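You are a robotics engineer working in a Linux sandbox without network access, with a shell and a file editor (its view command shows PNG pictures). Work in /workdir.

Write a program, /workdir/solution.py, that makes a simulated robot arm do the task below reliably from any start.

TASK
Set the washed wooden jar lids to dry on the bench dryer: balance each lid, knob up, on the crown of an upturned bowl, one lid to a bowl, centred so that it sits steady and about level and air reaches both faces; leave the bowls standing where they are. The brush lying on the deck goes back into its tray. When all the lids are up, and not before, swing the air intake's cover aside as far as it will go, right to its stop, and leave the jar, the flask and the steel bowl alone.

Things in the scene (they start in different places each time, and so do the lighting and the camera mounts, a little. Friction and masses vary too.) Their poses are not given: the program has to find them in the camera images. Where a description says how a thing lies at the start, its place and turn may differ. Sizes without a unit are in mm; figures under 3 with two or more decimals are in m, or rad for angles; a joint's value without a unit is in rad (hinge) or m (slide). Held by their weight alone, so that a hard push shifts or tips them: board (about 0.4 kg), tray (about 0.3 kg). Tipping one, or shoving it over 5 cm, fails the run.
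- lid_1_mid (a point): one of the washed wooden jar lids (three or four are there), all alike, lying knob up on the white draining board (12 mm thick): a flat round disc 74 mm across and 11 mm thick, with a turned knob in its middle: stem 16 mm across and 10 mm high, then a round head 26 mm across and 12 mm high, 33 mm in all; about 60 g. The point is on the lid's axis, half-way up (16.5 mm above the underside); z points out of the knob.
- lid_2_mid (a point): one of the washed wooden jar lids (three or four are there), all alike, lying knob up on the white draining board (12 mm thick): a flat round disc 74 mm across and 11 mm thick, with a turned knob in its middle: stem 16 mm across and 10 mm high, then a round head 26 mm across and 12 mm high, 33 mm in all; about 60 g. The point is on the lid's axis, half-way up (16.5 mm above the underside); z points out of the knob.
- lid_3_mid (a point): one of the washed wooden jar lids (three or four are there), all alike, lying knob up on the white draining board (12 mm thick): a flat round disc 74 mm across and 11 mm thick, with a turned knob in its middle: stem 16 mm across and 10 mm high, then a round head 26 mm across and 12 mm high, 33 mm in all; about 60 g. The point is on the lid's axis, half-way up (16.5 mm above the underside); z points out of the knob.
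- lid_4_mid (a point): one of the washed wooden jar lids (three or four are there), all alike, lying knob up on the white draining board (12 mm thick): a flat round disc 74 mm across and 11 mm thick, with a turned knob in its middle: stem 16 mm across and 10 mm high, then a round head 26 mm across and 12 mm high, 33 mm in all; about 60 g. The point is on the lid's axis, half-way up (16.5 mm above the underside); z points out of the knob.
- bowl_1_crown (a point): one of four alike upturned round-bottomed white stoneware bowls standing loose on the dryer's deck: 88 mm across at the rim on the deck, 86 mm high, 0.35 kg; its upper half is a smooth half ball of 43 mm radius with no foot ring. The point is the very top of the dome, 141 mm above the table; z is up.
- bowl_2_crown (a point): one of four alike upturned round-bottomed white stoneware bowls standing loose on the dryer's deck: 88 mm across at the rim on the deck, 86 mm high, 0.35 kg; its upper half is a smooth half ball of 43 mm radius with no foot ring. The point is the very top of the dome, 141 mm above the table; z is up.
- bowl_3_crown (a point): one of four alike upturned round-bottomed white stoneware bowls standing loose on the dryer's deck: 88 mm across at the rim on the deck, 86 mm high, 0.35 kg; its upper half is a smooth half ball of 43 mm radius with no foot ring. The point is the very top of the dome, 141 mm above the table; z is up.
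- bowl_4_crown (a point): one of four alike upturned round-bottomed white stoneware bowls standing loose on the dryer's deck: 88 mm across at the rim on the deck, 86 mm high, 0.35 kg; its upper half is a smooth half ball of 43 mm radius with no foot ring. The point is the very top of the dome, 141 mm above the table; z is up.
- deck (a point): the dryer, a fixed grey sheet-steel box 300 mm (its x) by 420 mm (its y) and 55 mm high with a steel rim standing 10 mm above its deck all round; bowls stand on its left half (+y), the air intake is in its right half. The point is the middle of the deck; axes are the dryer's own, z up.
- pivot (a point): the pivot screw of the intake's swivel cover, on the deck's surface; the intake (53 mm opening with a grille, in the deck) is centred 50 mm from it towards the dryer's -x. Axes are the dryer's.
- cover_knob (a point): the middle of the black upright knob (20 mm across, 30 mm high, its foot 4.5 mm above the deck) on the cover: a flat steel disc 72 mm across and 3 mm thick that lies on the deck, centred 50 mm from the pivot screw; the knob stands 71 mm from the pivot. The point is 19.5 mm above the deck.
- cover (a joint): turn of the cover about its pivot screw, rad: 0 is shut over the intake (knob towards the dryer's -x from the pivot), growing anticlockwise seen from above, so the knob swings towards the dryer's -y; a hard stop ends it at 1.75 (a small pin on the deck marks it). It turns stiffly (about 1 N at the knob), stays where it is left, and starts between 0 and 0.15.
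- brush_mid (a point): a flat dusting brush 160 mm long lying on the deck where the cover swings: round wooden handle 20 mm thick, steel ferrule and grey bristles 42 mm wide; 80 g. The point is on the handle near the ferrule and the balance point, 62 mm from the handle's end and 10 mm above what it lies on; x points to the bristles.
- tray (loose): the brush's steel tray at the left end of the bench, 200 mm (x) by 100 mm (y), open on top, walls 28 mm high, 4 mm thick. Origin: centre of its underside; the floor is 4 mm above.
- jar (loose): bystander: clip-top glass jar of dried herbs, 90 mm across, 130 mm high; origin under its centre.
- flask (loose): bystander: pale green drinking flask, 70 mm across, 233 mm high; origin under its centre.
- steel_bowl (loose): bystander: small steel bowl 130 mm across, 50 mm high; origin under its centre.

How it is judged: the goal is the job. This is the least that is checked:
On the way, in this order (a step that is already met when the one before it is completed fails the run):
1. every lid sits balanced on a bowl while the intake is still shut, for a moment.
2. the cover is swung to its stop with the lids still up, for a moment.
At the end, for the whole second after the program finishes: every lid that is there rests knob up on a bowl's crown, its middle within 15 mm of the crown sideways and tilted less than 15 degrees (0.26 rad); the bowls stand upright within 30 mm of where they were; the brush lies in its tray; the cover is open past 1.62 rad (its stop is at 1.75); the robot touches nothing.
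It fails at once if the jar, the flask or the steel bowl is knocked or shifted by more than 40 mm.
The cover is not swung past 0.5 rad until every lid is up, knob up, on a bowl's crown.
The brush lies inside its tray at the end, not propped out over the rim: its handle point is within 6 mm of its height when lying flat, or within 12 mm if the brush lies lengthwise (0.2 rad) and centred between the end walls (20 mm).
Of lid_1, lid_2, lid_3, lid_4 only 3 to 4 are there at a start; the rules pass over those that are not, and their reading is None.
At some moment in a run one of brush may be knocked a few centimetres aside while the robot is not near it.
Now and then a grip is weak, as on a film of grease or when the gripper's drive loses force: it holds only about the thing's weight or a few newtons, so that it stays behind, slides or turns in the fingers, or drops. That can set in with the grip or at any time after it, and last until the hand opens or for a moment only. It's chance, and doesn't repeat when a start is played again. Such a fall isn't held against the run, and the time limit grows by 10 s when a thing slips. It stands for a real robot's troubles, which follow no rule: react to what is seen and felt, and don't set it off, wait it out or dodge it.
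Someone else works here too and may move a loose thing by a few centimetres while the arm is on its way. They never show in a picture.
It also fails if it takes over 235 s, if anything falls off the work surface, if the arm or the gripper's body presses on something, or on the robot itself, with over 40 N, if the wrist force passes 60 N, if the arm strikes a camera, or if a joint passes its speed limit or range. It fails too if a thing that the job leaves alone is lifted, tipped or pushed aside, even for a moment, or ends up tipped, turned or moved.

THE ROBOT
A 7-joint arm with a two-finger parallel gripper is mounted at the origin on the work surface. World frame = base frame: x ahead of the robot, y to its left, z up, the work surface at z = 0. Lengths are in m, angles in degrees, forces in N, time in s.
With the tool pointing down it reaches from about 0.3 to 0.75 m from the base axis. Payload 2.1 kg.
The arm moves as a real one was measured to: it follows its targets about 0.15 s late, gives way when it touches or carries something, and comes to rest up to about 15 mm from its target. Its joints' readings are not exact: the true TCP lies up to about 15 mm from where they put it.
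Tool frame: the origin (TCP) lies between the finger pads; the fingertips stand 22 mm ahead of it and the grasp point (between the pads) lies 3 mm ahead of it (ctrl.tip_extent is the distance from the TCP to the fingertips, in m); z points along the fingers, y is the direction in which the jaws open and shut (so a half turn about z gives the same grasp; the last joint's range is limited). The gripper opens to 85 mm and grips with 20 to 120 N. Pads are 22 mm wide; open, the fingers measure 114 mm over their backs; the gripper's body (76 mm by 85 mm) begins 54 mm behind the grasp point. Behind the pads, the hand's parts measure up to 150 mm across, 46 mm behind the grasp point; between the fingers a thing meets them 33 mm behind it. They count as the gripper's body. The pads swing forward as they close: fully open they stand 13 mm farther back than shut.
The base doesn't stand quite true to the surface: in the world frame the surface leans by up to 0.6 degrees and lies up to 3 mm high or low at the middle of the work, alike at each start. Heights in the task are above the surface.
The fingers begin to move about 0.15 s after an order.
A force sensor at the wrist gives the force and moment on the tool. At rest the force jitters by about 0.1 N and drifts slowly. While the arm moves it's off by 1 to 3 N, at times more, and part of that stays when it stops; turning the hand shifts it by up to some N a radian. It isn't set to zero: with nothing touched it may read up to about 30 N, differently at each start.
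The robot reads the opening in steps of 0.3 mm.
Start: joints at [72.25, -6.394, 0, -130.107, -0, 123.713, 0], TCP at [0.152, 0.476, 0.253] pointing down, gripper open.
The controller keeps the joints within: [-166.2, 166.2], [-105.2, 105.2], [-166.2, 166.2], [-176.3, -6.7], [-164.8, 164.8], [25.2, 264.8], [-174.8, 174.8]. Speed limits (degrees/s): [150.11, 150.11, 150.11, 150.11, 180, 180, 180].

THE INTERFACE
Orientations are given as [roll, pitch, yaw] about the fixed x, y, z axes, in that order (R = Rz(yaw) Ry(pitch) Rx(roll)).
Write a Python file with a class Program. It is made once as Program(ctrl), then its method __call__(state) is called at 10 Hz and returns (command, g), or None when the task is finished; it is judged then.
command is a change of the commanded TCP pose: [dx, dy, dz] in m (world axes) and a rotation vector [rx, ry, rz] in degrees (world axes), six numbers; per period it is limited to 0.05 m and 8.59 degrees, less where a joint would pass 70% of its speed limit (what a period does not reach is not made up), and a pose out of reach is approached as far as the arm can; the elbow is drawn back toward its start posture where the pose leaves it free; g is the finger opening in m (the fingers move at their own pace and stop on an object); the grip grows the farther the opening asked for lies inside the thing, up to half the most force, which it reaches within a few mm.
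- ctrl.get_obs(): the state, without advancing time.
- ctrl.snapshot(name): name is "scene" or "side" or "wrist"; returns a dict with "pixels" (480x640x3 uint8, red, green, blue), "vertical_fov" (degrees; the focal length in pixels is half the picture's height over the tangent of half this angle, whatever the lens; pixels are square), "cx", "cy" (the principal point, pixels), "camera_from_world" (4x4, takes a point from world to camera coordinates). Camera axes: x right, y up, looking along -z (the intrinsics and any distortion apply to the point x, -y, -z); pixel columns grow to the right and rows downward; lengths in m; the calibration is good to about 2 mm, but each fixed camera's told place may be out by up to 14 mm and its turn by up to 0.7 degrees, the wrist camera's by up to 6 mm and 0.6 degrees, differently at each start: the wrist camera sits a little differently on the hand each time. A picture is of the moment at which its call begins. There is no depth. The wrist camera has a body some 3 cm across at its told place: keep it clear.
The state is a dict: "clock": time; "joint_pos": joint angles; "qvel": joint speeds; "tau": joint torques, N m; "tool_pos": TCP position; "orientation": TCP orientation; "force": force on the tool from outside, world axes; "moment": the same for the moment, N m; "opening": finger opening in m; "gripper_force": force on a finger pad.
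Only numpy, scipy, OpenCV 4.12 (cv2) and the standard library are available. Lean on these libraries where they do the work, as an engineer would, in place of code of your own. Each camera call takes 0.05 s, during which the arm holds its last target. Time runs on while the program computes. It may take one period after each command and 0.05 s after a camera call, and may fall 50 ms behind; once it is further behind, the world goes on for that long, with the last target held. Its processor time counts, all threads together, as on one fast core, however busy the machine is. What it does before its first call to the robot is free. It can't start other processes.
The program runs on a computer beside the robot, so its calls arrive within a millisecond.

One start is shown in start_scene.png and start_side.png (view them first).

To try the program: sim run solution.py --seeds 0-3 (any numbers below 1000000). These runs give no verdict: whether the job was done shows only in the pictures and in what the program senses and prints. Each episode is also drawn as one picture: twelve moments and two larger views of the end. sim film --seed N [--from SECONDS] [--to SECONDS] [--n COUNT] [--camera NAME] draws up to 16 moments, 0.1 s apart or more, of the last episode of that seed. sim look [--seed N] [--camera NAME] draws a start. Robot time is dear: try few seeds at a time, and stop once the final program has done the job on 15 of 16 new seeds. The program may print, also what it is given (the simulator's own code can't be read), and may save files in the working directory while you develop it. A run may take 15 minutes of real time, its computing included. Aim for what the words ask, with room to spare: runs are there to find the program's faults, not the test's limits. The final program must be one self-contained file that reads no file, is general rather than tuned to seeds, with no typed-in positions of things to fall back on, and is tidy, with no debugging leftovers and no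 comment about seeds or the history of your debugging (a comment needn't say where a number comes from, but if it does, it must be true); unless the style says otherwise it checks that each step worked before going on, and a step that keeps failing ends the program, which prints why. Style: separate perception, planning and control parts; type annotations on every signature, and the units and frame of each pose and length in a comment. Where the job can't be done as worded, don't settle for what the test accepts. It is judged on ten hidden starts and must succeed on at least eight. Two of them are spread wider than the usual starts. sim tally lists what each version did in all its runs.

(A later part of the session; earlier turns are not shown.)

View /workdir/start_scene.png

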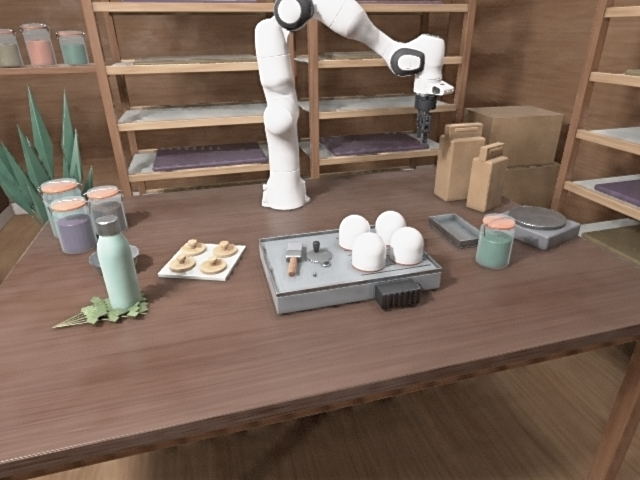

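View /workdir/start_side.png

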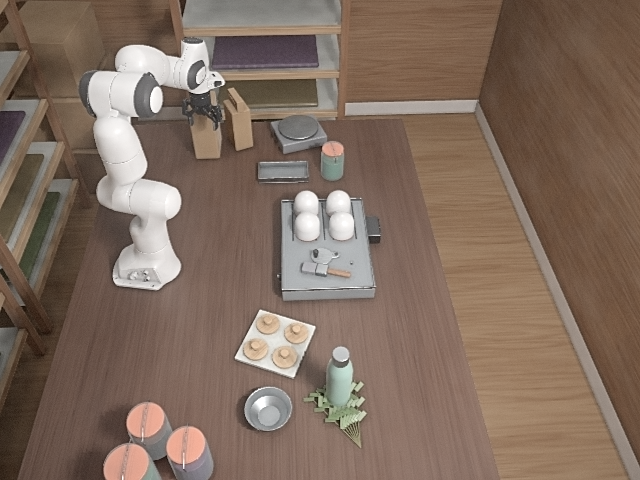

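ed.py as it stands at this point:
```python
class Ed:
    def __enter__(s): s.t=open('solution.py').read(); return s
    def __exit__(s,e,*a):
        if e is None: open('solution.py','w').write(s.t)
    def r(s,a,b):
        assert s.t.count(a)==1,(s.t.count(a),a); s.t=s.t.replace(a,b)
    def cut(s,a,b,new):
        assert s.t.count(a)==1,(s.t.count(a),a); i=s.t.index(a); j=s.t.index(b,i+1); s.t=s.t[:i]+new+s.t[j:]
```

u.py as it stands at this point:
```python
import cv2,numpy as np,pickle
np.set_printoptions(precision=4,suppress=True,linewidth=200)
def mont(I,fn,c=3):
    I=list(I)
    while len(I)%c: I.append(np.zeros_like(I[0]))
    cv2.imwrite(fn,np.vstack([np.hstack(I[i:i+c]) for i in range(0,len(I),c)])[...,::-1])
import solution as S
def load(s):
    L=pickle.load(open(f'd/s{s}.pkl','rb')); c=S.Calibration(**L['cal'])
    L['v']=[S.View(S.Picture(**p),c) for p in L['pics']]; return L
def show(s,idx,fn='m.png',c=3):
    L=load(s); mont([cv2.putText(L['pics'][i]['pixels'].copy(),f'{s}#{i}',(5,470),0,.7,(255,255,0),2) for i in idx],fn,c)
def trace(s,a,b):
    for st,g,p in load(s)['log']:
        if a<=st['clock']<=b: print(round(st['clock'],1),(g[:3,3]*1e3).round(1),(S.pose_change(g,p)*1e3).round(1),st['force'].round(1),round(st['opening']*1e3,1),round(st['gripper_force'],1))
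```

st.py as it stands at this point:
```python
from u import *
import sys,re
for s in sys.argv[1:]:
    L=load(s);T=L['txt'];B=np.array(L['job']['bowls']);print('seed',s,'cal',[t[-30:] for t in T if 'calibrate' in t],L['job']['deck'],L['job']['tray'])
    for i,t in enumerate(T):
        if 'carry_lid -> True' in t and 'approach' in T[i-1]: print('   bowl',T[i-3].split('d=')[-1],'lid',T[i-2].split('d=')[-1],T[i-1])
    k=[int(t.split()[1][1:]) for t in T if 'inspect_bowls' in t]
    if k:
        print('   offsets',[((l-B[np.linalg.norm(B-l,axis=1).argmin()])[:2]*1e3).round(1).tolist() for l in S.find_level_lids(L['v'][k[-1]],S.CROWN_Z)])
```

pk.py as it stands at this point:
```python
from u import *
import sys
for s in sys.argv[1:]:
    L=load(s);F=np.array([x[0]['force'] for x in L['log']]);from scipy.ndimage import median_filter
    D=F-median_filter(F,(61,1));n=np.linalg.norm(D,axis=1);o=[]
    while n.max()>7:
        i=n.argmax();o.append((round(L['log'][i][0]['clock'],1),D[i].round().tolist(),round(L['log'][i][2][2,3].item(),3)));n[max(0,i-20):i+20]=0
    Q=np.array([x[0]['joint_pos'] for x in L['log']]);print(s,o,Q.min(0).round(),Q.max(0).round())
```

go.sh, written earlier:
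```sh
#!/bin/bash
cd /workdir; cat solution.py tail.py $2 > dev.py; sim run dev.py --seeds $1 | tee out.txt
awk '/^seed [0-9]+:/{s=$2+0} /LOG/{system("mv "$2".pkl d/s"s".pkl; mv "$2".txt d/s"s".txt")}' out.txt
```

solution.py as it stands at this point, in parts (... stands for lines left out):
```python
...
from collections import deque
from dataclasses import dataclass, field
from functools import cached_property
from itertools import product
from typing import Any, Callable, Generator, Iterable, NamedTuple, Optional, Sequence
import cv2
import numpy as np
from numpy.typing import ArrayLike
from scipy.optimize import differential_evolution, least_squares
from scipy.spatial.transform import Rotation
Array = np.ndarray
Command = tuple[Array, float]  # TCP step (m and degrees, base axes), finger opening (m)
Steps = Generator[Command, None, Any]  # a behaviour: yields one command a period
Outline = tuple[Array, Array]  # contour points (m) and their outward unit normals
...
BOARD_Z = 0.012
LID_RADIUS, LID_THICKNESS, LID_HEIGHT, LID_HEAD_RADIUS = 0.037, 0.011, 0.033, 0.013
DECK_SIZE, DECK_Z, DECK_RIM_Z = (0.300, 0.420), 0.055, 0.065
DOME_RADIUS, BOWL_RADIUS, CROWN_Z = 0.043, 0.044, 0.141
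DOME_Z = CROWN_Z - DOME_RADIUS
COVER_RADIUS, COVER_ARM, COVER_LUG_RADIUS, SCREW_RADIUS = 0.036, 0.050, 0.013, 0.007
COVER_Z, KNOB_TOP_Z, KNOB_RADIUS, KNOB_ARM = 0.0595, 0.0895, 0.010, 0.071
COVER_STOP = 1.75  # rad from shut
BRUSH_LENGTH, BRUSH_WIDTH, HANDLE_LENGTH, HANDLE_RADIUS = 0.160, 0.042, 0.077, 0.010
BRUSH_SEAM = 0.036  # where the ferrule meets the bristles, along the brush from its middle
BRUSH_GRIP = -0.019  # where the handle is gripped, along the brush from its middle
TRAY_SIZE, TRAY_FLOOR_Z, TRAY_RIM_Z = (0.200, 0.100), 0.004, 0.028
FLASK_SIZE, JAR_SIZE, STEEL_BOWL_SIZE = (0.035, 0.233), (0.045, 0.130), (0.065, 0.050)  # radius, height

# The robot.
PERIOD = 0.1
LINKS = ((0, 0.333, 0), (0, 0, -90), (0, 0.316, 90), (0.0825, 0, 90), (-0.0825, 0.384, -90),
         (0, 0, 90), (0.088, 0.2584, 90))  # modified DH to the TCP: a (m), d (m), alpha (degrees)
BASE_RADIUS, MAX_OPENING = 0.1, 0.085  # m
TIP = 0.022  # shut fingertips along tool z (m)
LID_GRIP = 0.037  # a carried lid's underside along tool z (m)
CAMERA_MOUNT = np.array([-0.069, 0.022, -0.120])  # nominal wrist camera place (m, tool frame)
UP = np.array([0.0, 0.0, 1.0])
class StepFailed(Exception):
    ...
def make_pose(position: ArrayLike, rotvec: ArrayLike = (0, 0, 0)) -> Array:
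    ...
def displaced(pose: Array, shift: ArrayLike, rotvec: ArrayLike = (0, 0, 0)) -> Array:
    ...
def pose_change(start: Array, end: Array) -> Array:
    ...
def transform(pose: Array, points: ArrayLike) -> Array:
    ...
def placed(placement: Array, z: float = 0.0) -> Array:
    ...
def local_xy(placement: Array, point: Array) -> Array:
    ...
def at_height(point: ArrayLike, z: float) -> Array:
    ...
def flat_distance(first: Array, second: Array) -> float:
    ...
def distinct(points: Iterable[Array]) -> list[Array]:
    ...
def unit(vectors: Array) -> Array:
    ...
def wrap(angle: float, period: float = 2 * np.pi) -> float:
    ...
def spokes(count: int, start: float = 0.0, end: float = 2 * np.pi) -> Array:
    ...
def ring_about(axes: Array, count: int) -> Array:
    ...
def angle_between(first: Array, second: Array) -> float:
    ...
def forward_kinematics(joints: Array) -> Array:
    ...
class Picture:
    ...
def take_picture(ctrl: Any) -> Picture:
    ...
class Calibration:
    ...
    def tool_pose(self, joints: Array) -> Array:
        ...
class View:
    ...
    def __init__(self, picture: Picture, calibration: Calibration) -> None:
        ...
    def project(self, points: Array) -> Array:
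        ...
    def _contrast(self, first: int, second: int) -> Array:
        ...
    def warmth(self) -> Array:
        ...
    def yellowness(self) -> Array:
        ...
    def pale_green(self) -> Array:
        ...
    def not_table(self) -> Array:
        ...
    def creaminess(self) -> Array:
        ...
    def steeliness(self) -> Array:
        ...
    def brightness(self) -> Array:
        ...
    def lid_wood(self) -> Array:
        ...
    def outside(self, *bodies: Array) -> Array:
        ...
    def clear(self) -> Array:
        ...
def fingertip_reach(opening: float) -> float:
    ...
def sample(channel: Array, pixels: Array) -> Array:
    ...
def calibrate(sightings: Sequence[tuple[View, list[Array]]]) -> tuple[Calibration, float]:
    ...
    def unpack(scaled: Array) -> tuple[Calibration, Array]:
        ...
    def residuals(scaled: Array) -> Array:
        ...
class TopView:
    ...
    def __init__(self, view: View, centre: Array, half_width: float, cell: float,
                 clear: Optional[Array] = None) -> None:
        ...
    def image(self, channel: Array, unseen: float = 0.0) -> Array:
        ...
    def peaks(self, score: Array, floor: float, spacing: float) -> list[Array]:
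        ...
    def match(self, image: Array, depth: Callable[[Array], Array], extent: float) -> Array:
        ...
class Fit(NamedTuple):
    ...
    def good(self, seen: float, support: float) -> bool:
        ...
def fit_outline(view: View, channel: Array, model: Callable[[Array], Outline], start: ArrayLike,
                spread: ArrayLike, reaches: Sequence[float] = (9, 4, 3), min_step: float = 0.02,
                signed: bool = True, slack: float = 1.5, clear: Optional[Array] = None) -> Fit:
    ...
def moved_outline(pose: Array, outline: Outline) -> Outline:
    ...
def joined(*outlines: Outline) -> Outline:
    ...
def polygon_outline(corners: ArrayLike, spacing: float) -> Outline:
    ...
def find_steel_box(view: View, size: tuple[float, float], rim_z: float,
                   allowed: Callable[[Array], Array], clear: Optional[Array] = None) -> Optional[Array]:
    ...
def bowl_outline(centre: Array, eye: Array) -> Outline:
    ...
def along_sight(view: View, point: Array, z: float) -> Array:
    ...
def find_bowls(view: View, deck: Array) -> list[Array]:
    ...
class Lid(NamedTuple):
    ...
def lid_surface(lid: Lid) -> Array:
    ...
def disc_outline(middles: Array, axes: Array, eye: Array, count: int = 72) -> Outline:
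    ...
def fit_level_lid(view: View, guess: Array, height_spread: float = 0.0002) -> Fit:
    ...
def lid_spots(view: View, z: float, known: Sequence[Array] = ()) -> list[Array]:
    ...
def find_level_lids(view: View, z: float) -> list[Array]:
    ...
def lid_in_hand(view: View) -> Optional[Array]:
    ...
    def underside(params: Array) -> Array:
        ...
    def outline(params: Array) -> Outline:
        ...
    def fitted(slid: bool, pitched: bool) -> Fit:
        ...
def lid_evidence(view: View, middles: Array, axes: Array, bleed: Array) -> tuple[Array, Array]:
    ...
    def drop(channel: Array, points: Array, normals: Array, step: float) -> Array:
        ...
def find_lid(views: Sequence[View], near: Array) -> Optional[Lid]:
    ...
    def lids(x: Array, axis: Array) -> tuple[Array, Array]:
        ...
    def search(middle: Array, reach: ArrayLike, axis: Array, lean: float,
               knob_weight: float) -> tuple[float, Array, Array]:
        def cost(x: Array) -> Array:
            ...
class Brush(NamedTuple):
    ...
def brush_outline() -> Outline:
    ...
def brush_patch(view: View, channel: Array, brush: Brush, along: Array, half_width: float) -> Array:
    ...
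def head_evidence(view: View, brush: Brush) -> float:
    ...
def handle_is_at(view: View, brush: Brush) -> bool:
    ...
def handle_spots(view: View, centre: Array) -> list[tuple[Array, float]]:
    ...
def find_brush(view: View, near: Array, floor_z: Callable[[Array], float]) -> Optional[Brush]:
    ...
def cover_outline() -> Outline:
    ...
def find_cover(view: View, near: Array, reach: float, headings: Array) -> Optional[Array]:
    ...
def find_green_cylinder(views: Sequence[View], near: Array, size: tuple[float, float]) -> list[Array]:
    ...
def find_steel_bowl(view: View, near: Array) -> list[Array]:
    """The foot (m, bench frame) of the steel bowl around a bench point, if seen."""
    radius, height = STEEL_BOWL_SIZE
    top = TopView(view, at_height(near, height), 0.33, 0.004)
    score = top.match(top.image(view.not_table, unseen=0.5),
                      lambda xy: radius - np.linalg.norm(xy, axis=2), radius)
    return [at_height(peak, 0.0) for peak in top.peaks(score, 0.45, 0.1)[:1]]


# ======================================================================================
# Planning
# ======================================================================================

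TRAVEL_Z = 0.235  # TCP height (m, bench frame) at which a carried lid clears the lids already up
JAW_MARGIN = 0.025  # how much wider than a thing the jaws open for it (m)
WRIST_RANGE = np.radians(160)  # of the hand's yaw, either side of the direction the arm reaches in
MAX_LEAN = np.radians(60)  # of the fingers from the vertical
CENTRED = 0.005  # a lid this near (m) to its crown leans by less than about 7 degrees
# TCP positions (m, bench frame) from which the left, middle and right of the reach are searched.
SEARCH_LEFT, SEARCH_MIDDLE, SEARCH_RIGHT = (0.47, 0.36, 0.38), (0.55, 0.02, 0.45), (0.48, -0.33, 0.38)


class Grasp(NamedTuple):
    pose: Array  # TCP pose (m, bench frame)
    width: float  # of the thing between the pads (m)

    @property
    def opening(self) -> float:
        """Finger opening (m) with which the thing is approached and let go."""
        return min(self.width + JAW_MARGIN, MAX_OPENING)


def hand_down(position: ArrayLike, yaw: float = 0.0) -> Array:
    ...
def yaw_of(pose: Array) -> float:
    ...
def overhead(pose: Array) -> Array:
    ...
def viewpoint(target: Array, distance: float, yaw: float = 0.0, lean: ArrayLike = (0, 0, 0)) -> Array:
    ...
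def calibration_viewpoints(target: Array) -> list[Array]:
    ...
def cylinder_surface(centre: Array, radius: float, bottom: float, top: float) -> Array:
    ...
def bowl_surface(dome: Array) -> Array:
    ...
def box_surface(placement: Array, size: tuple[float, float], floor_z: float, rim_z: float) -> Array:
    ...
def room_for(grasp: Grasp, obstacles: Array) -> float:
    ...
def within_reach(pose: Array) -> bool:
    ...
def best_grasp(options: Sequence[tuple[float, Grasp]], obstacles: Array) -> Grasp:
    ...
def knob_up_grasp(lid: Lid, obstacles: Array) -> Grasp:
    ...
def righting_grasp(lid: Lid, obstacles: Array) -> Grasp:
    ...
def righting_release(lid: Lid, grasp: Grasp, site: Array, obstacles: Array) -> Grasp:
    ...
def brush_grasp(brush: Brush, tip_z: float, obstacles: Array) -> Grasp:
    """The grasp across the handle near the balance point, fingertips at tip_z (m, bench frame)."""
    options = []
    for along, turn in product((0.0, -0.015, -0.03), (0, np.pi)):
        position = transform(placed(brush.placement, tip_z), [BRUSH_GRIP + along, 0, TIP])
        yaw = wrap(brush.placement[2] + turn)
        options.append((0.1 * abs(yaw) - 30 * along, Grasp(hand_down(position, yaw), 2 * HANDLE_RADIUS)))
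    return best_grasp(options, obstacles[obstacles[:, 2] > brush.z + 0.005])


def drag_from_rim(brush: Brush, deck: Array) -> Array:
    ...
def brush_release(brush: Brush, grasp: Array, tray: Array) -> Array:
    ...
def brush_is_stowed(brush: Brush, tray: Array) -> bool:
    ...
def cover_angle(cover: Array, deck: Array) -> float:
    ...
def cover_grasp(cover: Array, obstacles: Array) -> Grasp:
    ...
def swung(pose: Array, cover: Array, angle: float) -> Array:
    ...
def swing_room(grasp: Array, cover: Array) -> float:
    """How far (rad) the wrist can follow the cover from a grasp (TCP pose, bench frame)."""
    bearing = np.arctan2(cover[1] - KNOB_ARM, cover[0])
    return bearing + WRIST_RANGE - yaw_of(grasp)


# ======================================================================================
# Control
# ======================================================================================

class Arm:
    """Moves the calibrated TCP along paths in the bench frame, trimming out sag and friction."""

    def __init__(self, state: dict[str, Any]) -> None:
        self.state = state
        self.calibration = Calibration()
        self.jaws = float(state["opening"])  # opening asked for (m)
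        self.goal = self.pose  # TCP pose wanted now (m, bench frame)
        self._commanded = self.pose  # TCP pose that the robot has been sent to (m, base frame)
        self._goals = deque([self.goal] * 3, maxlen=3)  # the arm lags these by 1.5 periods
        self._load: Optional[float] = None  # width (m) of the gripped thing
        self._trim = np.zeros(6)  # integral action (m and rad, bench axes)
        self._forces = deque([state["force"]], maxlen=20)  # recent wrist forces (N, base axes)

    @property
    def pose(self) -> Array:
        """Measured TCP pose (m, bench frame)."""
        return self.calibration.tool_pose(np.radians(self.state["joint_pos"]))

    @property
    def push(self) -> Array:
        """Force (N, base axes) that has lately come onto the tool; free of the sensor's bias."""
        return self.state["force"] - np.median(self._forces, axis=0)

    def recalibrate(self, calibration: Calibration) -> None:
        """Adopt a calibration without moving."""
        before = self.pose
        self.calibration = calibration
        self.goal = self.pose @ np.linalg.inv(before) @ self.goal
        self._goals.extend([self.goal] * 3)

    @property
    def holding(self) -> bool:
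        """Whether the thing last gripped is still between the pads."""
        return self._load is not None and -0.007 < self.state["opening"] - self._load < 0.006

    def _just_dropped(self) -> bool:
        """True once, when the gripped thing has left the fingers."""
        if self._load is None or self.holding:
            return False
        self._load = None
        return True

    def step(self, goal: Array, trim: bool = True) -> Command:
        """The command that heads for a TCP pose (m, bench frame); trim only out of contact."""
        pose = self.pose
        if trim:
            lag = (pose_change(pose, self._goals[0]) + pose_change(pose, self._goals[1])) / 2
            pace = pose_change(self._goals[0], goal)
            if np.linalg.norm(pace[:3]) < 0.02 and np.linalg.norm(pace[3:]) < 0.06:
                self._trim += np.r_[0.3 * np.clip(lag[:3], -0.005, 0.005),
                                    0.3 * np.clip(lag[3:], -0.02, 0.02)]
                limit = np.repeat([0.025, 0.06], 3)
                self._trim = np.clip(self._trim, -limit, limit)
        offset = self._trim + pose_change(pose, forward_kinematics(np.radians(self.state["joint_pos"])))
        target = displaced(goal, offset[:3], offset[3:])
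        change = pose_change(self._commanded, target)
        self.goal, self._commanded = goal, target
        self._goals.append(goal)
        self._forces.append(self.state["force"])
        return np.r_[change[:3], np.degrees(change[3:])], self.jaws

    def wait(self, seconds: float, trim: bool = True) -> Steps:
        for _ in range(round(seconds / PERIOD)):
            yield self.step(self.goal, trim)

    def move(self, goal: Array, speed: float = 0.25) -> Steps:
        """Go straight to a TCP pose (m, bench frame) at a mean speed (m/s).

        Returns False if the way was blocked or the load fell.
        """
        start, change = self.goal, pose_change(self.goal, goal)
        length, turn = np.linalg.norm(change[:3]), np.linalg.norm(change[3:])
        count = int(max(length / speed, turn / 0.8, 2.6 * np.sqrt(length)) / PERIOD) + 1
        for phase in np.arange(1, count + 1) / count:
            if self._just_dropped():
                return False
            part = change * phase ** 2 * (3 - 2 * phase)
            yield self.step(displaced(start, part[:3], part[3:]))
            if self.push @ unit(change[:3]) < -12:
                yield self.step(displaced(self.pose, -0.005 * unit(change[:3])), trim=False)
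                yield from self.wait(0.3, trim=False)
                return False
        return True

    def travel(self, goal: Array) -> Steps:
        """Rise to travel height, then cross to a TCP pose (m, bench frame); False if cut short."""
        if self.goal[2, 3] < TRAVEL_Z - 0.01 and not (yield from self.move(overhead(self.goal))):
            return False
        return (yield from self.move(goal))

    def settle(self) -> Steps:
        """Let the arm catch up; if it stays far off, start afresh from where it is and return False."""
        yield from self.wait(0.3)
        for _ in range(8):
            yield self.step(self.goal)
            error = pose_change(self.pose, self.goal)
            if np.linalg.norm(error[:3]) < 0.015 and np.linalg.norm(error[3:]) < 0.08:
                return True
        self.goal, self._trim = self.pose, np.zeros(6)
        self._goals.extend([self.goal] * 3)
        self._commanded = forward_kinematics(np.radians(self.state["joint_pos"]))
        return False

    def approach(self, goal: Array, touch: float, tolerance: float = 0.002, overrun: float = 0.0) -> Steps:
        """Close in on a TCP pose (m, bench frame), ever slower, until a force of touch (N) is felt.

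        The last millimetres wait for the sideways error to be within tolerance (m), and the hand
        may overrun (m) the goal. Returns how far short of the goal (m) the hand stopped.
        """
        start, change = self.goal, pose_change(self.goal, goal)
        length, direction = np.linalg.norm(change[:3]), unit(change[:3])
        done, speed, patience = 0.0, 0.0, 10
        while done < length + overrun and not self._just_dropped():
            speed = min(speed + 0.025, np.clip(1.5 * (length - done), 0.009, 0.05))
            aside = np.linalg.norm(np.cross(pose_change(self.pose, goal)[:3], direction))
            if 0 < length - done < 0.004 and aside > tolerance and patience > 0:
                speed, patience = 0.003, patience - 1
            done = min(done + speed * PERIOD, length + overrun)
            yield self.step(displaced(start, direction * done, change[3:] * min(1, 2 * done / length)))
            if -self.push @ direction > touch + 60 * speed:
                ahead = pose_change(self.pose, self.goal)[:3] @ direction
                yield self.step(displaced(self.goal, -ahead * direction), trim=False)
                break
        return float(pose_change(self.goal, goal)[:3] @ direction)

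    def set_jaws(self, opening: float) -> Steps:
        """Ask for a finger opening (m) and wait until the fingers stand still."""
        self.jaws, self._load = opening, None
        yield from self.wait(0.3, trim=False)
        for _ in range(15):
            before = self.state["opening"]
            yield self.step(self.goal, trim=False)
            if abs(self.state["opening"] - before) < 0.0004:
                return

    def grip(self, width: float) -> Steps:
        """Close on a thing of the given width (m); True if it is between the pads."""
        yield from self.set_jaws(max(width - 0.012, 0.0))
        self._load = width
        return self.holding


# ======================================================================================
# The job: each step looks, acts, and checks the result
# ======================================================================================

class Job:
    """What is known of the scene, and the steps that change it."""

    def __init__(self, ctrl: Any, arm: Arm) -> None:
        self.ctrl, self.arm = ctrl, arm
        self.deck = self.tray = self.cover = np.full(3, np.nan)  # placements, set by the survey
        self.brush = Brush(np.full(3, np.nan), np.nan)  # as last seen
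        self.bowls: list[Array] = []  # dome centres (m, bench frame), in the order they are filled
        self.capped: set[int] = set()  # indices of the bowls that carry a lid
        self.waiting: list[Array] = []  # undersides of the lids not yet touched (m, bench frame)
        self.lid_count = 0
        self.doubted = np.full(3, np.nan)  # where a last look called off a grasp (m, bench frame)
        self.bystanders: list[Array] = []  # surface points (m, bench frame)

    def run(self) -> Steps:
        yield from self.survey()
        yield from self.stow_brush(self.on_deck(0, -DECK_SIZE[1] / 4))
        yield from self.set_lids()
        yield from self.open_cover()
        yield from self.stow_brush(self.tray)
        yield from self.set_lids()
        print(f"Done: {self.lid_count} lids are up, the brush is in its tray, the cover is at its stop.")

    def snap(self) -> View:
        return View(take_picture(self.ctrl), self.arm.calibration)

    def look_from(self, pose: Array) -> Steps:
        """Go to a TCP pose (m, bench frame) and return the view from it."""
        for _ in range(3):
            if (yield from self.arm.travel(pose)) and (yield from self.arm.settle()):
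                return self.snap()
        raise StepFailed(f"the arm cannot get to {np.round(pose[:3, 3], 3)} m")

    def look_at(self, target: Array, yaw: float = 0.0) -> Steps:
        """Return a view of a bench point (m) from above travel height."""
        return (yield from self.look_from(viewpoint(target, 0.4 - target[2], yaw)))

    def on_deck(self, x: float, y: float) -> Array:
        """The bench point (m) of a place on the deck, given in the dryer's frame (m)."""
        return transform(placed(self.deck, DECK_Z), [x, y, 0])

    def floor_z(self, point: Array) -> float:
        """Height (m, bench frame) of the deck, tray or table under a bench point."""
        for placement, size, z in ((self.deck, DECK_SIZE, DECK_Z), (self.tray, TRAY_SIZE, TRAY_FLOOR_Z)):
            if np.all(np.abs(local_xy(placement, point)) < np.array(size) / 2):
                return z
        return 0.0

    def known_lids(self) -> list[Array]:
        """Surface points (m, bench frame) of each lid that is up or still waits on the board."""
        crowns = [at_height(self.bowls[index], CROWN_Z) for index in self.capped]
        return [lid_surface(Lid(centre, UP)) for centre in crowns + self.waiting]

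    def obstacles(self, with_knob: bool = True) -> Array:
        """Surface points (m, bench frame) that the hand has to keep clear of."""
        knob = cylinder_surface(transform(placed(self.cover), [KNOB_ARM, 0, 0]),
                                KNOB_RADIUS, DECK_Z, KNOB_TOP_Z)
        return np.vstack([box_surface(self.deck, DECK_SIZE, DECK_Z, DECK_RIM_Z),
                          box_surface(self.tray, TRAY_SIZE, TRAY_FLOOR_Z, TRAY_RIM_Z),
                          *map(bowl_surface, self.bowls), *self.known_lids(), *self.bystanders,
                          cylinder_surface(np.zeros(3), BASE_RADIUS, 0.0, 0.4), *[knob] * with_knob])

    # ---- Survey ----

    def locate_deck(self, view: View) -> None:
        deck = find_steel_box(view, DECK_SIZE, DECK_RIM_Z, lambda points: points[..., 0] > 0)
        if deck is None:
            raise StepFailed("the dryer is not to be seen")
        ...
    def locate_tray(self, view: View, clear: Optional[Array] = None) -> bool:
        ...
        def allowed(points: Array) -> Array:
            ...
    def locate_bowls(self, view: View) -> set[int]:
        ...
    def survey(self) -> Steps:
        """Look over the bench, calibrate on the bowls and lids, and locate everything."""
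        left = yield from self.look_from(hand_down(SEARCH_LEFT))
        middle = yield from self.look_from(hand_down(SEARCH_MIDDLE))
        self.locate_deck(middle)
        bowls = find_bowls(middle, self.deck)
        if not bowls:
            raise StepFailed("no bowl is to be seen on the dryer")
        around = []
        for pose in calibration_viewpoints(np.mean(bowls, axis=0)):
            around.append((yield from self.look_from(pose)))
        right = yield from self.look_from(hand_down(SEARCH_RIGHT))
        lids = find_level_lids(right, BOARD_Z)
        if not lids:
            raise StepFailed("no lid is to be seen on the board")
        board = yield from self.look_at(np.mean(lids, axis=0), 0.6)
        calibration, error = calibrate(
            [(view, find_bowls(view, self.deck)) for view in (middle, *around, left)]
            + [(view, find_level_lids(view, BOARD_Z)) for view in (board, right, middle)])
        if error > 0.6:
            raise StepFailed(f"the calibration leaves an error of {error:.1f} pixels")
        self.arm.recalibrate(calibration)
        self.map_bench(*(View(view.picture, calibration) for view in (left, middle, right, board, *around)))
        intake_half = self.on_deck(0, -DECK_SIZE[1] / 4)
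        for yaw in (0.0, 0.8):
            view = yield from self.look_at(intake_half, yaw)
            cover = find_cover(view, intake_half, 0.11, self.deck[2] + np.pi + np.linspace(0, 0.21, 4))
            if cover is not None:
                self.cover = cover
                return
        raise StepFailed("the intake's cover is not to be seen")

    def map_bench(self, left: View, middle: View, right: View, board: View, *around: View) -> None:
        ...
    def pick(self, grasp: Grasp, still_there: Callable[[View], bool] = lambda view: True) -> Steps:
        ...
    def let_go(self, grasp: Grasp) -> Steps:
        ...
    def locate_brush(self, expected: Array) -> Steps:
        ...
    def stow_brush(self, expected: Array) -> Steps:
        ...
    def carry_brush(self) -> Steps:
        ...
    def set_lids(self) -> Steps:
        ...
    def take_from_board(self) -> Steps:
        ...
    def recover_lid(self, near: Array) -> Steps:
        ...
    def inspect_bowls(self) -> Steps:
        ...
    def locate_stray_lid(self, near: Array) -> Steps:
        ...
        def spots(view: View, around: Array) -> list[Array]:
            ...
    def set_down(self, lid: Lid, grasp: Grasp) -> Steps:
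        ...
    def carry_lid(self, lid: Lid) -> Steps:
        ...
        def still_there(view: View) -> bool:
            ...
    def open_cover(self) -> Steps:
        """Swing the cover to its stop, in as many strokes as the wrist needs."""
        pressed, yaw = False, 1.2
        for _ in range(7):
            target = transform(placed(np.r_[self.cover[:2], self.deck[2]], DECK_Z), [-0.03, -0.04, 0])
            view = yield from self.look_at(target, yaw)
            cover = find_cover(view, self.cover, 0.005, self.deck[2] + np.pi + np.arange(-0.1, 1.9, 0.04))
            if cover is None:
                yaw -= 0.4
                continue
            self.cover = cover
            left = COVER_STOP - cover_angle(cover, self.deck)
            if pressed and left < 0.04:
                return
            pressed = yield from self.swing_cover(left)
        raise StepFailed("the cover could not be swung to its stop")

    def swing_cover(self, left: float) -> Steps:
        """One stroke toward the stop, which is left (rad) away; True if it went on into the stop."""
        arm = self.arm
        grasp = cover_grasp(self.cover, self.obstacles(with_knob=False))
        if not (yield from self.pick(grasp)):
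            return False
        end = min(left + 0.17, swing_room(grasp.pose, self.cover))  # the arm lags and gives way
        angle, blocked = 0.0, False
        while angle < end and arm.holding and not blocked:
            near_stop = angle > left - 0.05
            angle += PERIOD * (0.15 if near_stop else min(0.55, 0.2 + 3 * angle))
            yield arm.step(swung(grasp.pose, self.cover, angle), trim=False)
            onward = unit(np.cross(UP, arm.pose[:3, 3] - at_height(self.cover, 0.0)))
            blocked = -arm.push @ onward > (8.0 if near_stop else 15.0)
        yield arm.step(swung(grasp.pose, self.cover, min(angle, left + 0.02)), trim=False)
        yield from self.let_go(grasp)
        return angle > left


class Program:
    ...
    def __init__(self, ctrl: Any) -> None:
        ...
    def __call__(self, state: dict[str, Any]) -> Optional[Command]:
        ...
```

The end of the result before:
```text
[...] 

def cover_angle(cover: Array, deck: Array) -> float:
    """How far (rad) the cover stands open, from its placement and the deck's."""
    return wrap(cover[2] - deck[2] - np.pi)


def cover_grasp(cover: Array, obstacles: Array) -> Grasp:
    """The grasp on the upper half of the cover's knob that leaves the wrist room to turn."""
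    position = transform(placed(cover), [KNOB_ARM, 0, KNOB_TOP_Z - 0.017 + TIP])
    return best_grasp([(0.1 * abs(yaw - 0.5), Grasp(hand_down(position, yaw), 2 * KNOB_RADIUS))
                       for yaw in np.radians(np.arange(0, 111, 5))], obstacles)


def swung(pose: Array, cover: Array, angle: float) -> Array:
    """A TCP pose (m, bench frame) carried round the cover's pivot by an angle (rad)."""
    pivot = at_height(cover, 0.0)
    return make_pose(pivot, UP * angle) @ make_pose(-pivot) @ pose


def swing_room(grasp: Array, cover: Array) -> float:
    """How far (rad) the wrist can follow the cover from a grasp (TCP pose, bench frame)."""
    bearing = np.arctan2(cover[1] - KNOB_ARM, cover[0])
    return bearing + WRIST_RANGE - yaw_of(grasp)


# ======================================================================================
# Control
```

```bash
cd /workdir; python3 - <<'E'
from ed import Ed
with Ed() as e:
    e.r("    width: float  # of the thing between the pads (m)\n","    width: float  # of the thing between the pads (m)\n    margin: float = JAW_MARGIN  # m\n")
    e.r("min(self.width + JAW_MARGIN,","min(self.width + self.margin,")
    e.r("for along, turn in product((0.0, -0.015, -0.03), (0, np.pi)):","for along, turn, margin in product(np.linspace(0, -0.042, 7), (0, np.pi), (JAW_MARGIN, JAW_MARGIN / 2)):")
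    e.r("        options.append((0.1 * abs(yaw) - 30 * along, Grasp(hand_down(position, yaw), 2 * HANDLE_RADIUS)))\n","        cost = 0.1 * abs(yaw) - 30 * along - 30 * margin\n        options.append((cost, Grasp(hand_down(position, yaw), 2 * HANDLE_RADIUS, margin)))\n")
    e.r("COVER_STOP = 1.75  # rad from shut\n","COVER_STOP = 1.75  # rad from shut\nSTOP_PIN, STOP_PIN_RADIUS, STOP_PIN_Z = (0.049, -0.041, 0), 0.004, 0.075  # from the pivot, dryer axes\n")
    e.cut("    def obstacles(","    # ---- Survey",'''    def obstacles(self, with_cover: bool = True) -> Array:
        """Surface points (m, bench frame) that the hand has to keep clear of."""
        bodies = [box_surface(self.deck, DECK_SIZE, DECK_Z, DECK_RIM_Z),
                  box_surface(self.tray, TRAY_SIZE, TRAY_FLOOR_Z, TRAY_RIM_Z),
                  cylinder_surface(np.zeros(3), BASE_RADIUS, 0.0, 0.4),
                  *map(bowl_surface, self.bowls), *self.known_lids(), *self.bystanders]
        if with_cover:
            knob = transform(placed(self.cover), [KNOB_ARM, 0, 0])
            bodies += [cylinder_surface(knob, KNOB_RADIUS, DECK_Z, KNOB_TOP_Z),
                       cylinder_surface(self.from_pivot(STOP_PIN), STOP_PIN_RADIUS, DECK_Z, STOP_PIN_Z)]
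        return np.vstack(bodies)

''')
    e.r("    def floor_z(self",'''    def from_pivot(self, offset: ArrayLike) -> Array:
        """The bench point (m) at an offset (m, dryer axes) from the cover's pivot."""
        return transform(placed(np.r_[self.cover[:2], self.deck[2]], DECK_Z), offset)

    def floor_z(self''')
    e.r("with_knob=False","with_cover=False")
    e.cut("            target = transform(placed(np.r_[self.cover[:2]","            cover = find_cover","            view = yield from self.look_at(self.from_pivot([-0.03, -0.04, 0]), yaw)\n")
E
python3 -c "
from u import *
for s,i,c in[(5,11,8),(5,9,8),(6,9,8),(100,9,8),(104,13,8),('F8',9,8)]:
    L=load(s);J=S.Job(None,None);J.__dict__.update(L['job']);J.cover[2]=J.deck[2]+np.pi+.06;b=S.find_brush(L['v'][i],J.cover,J.floor_z);O=J.obstacles();g=S.brush_grasp(b,b.z-.007,O)
    print(s,S.local_xy(b.placement,g.pose[:3,3]),g.margin,S.room_for(g,O[O[:,2]>b.z+.005]),S.yaw_of(g.pose),L['v'][i].project(J.from_pivot(S.STOP_PIN)))"
cp solution.py v2.py; ./go.sh 104,200-202; S="104 200 201 202"; python3 st.py $S | grep -v "   bowl"; python3 pk.py $S
```

```text
5 [-0.061 -0.   ] 0.025 0.7279909693590991 -1.314033651820882 [296.274  330.1129]
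5 [-0.019  0.   ] 0.025 0.8776569581536611 -1.4910397070529502 [325.345  248.1781]
6 [-0.019  0.   ] 0.025 1.0 0.0752717935824343 [321.6419 255.4075]
100 [-0.019  0.   ] 0.025 1.0 -0.5220786961107216 [320.1821 257.4585]
104 [-0.019 -0.   ] 0.025 1.0 1.4351734326042642 [303.9668 326.2211]
F8 [-0.019 -0.   ] 0.025 0.9994996972564186 0.04592780637613636 [330.8845 256.8392]
seed 104: ran (137.11 s, 1.66 s of it while the program computed)
  peaks (forces smoothed over 0.04 s; joint_speed as a share of its limit): {'wrist_N': 12.31, 'joint_speed': 0.5}; upsets: ['brush knocked at 34.5 s']
  printed:
    Done: 4 lids are up, the brush is in its tray, the cover is at its stop.
    LOG d/r9634096928 cover 1.74
seed 200: ran (113.97 s, 1.72 s of it while the program computed)
  peaks (forces smoothed over 0.04 s; joint_speed as a share of its limit): {'wrist_N': 12.03, 'joint_speed': 0.53}
  printed:
    Done: 3 lids are up, the brush is in its tray, the cover is at its stop.
    LOG d/r9632042072 cover 1.748
seed 201: ran (135.07 s, 1.82 s of it while the program computed)
  peaks (forces smoothed over 0.04 s; joint_speed as a share of its limit): {'wrist_N': 12.3, 'joint_speed': 0.5}; upsets: ['brush knocked at 35.4 s']
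  printed:
    Done: 4 lids are up, the brush is in its tray, the cover is at its stop.
    LOG d/r9639491897 cover 1.748
seed 202: ran (117.52 s, 1.87 s of it while the program computed)
  peaks (forces smoothed over 0.04 s; joint_speed as a share of its limit): {'wrist_N': 12.11, 'joint_speed': 0.55}; upsets: ['brush knocked at 17.7 s']
  printed:
    Done: 3 lids are up, the brush is in its tray, the cover is at its stop.
    LOG d/r9624998398 cover 1.745
seed 104 drawn, picture: /workdir/pics/film_29_104.png
seed 200 drawn, picture: /workdir/pics/film_29_200.png
seed 201 drawn, picture: /workdir/pics/film_29_201.png
seed 202 drawn, picture: /workdir/pics/film_29_202.png
4 run
seed 104 cal [')), 0.10028270644119175) 0.27s'] [ 0.5755  0.0394 -0.0785] [0.3923 0.4414 0.0048]
   offsets [[-0.2, 0.0], [1.0, 1.0], [-0.5, -0.2], [-0.9, 1.3]]
seed 200 cal [')), 0.09834539800618813) 0.32s'] [ 0.5642  0.0362 -0.0697] [ 0.4137  0.4534 -0.0531]
   offsets [[-0.6, -0.0], [0.7, 0.4], [-0.1, -0.4]]
seed 201 cal [')), 0.14190687103541677) 0.31s'] [0.5845 0.0312 0.0148] [0.4809 0.4083 0.0054]
   offsets [[-0.9, 1.6], [-0.3, 0.3], [-1.2, 1.7], [-0.8, 0.3]]
seed 202 cal [')), 0.13881495433166435) 0.39s'] [0.5471 0.0245 0.0356] [0.4953 0.3609 0.0539]
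   offsets [[-0.3, 1.4], [0.1, -0.5], [-1.3, -0.3]]
104 [(127.8, [-11.0, -3.0, 5.0], 0.095)] [ -42.  -18.  -32. -147.  -17.   93. -160.] [ 72.  37.  24. -71.  19. 157.  65.]
200 [(103.9, [-4.0, 2.0, 5.0], 0.094)] [ -41.  -21.  -25. -139.  -17.   93. -158.] [ 72.  36.  21. -79.  19. 152.  57.]
201 [(125.9, [-9.0, -0.0, 4.0], 0.095)] [ -40.  -17.  -26. -145.  -17.   93. -161.] [ 72.  33.  22. -77.  19. 156.  57.]
202 [(108.7, [-10.0, -2.0, 3.0], 0.095)] [ -43.  -23.  -27. -142.  -18.   93. -160.] [ 72.  30.  28. -89.  19. 154.  55.]
```

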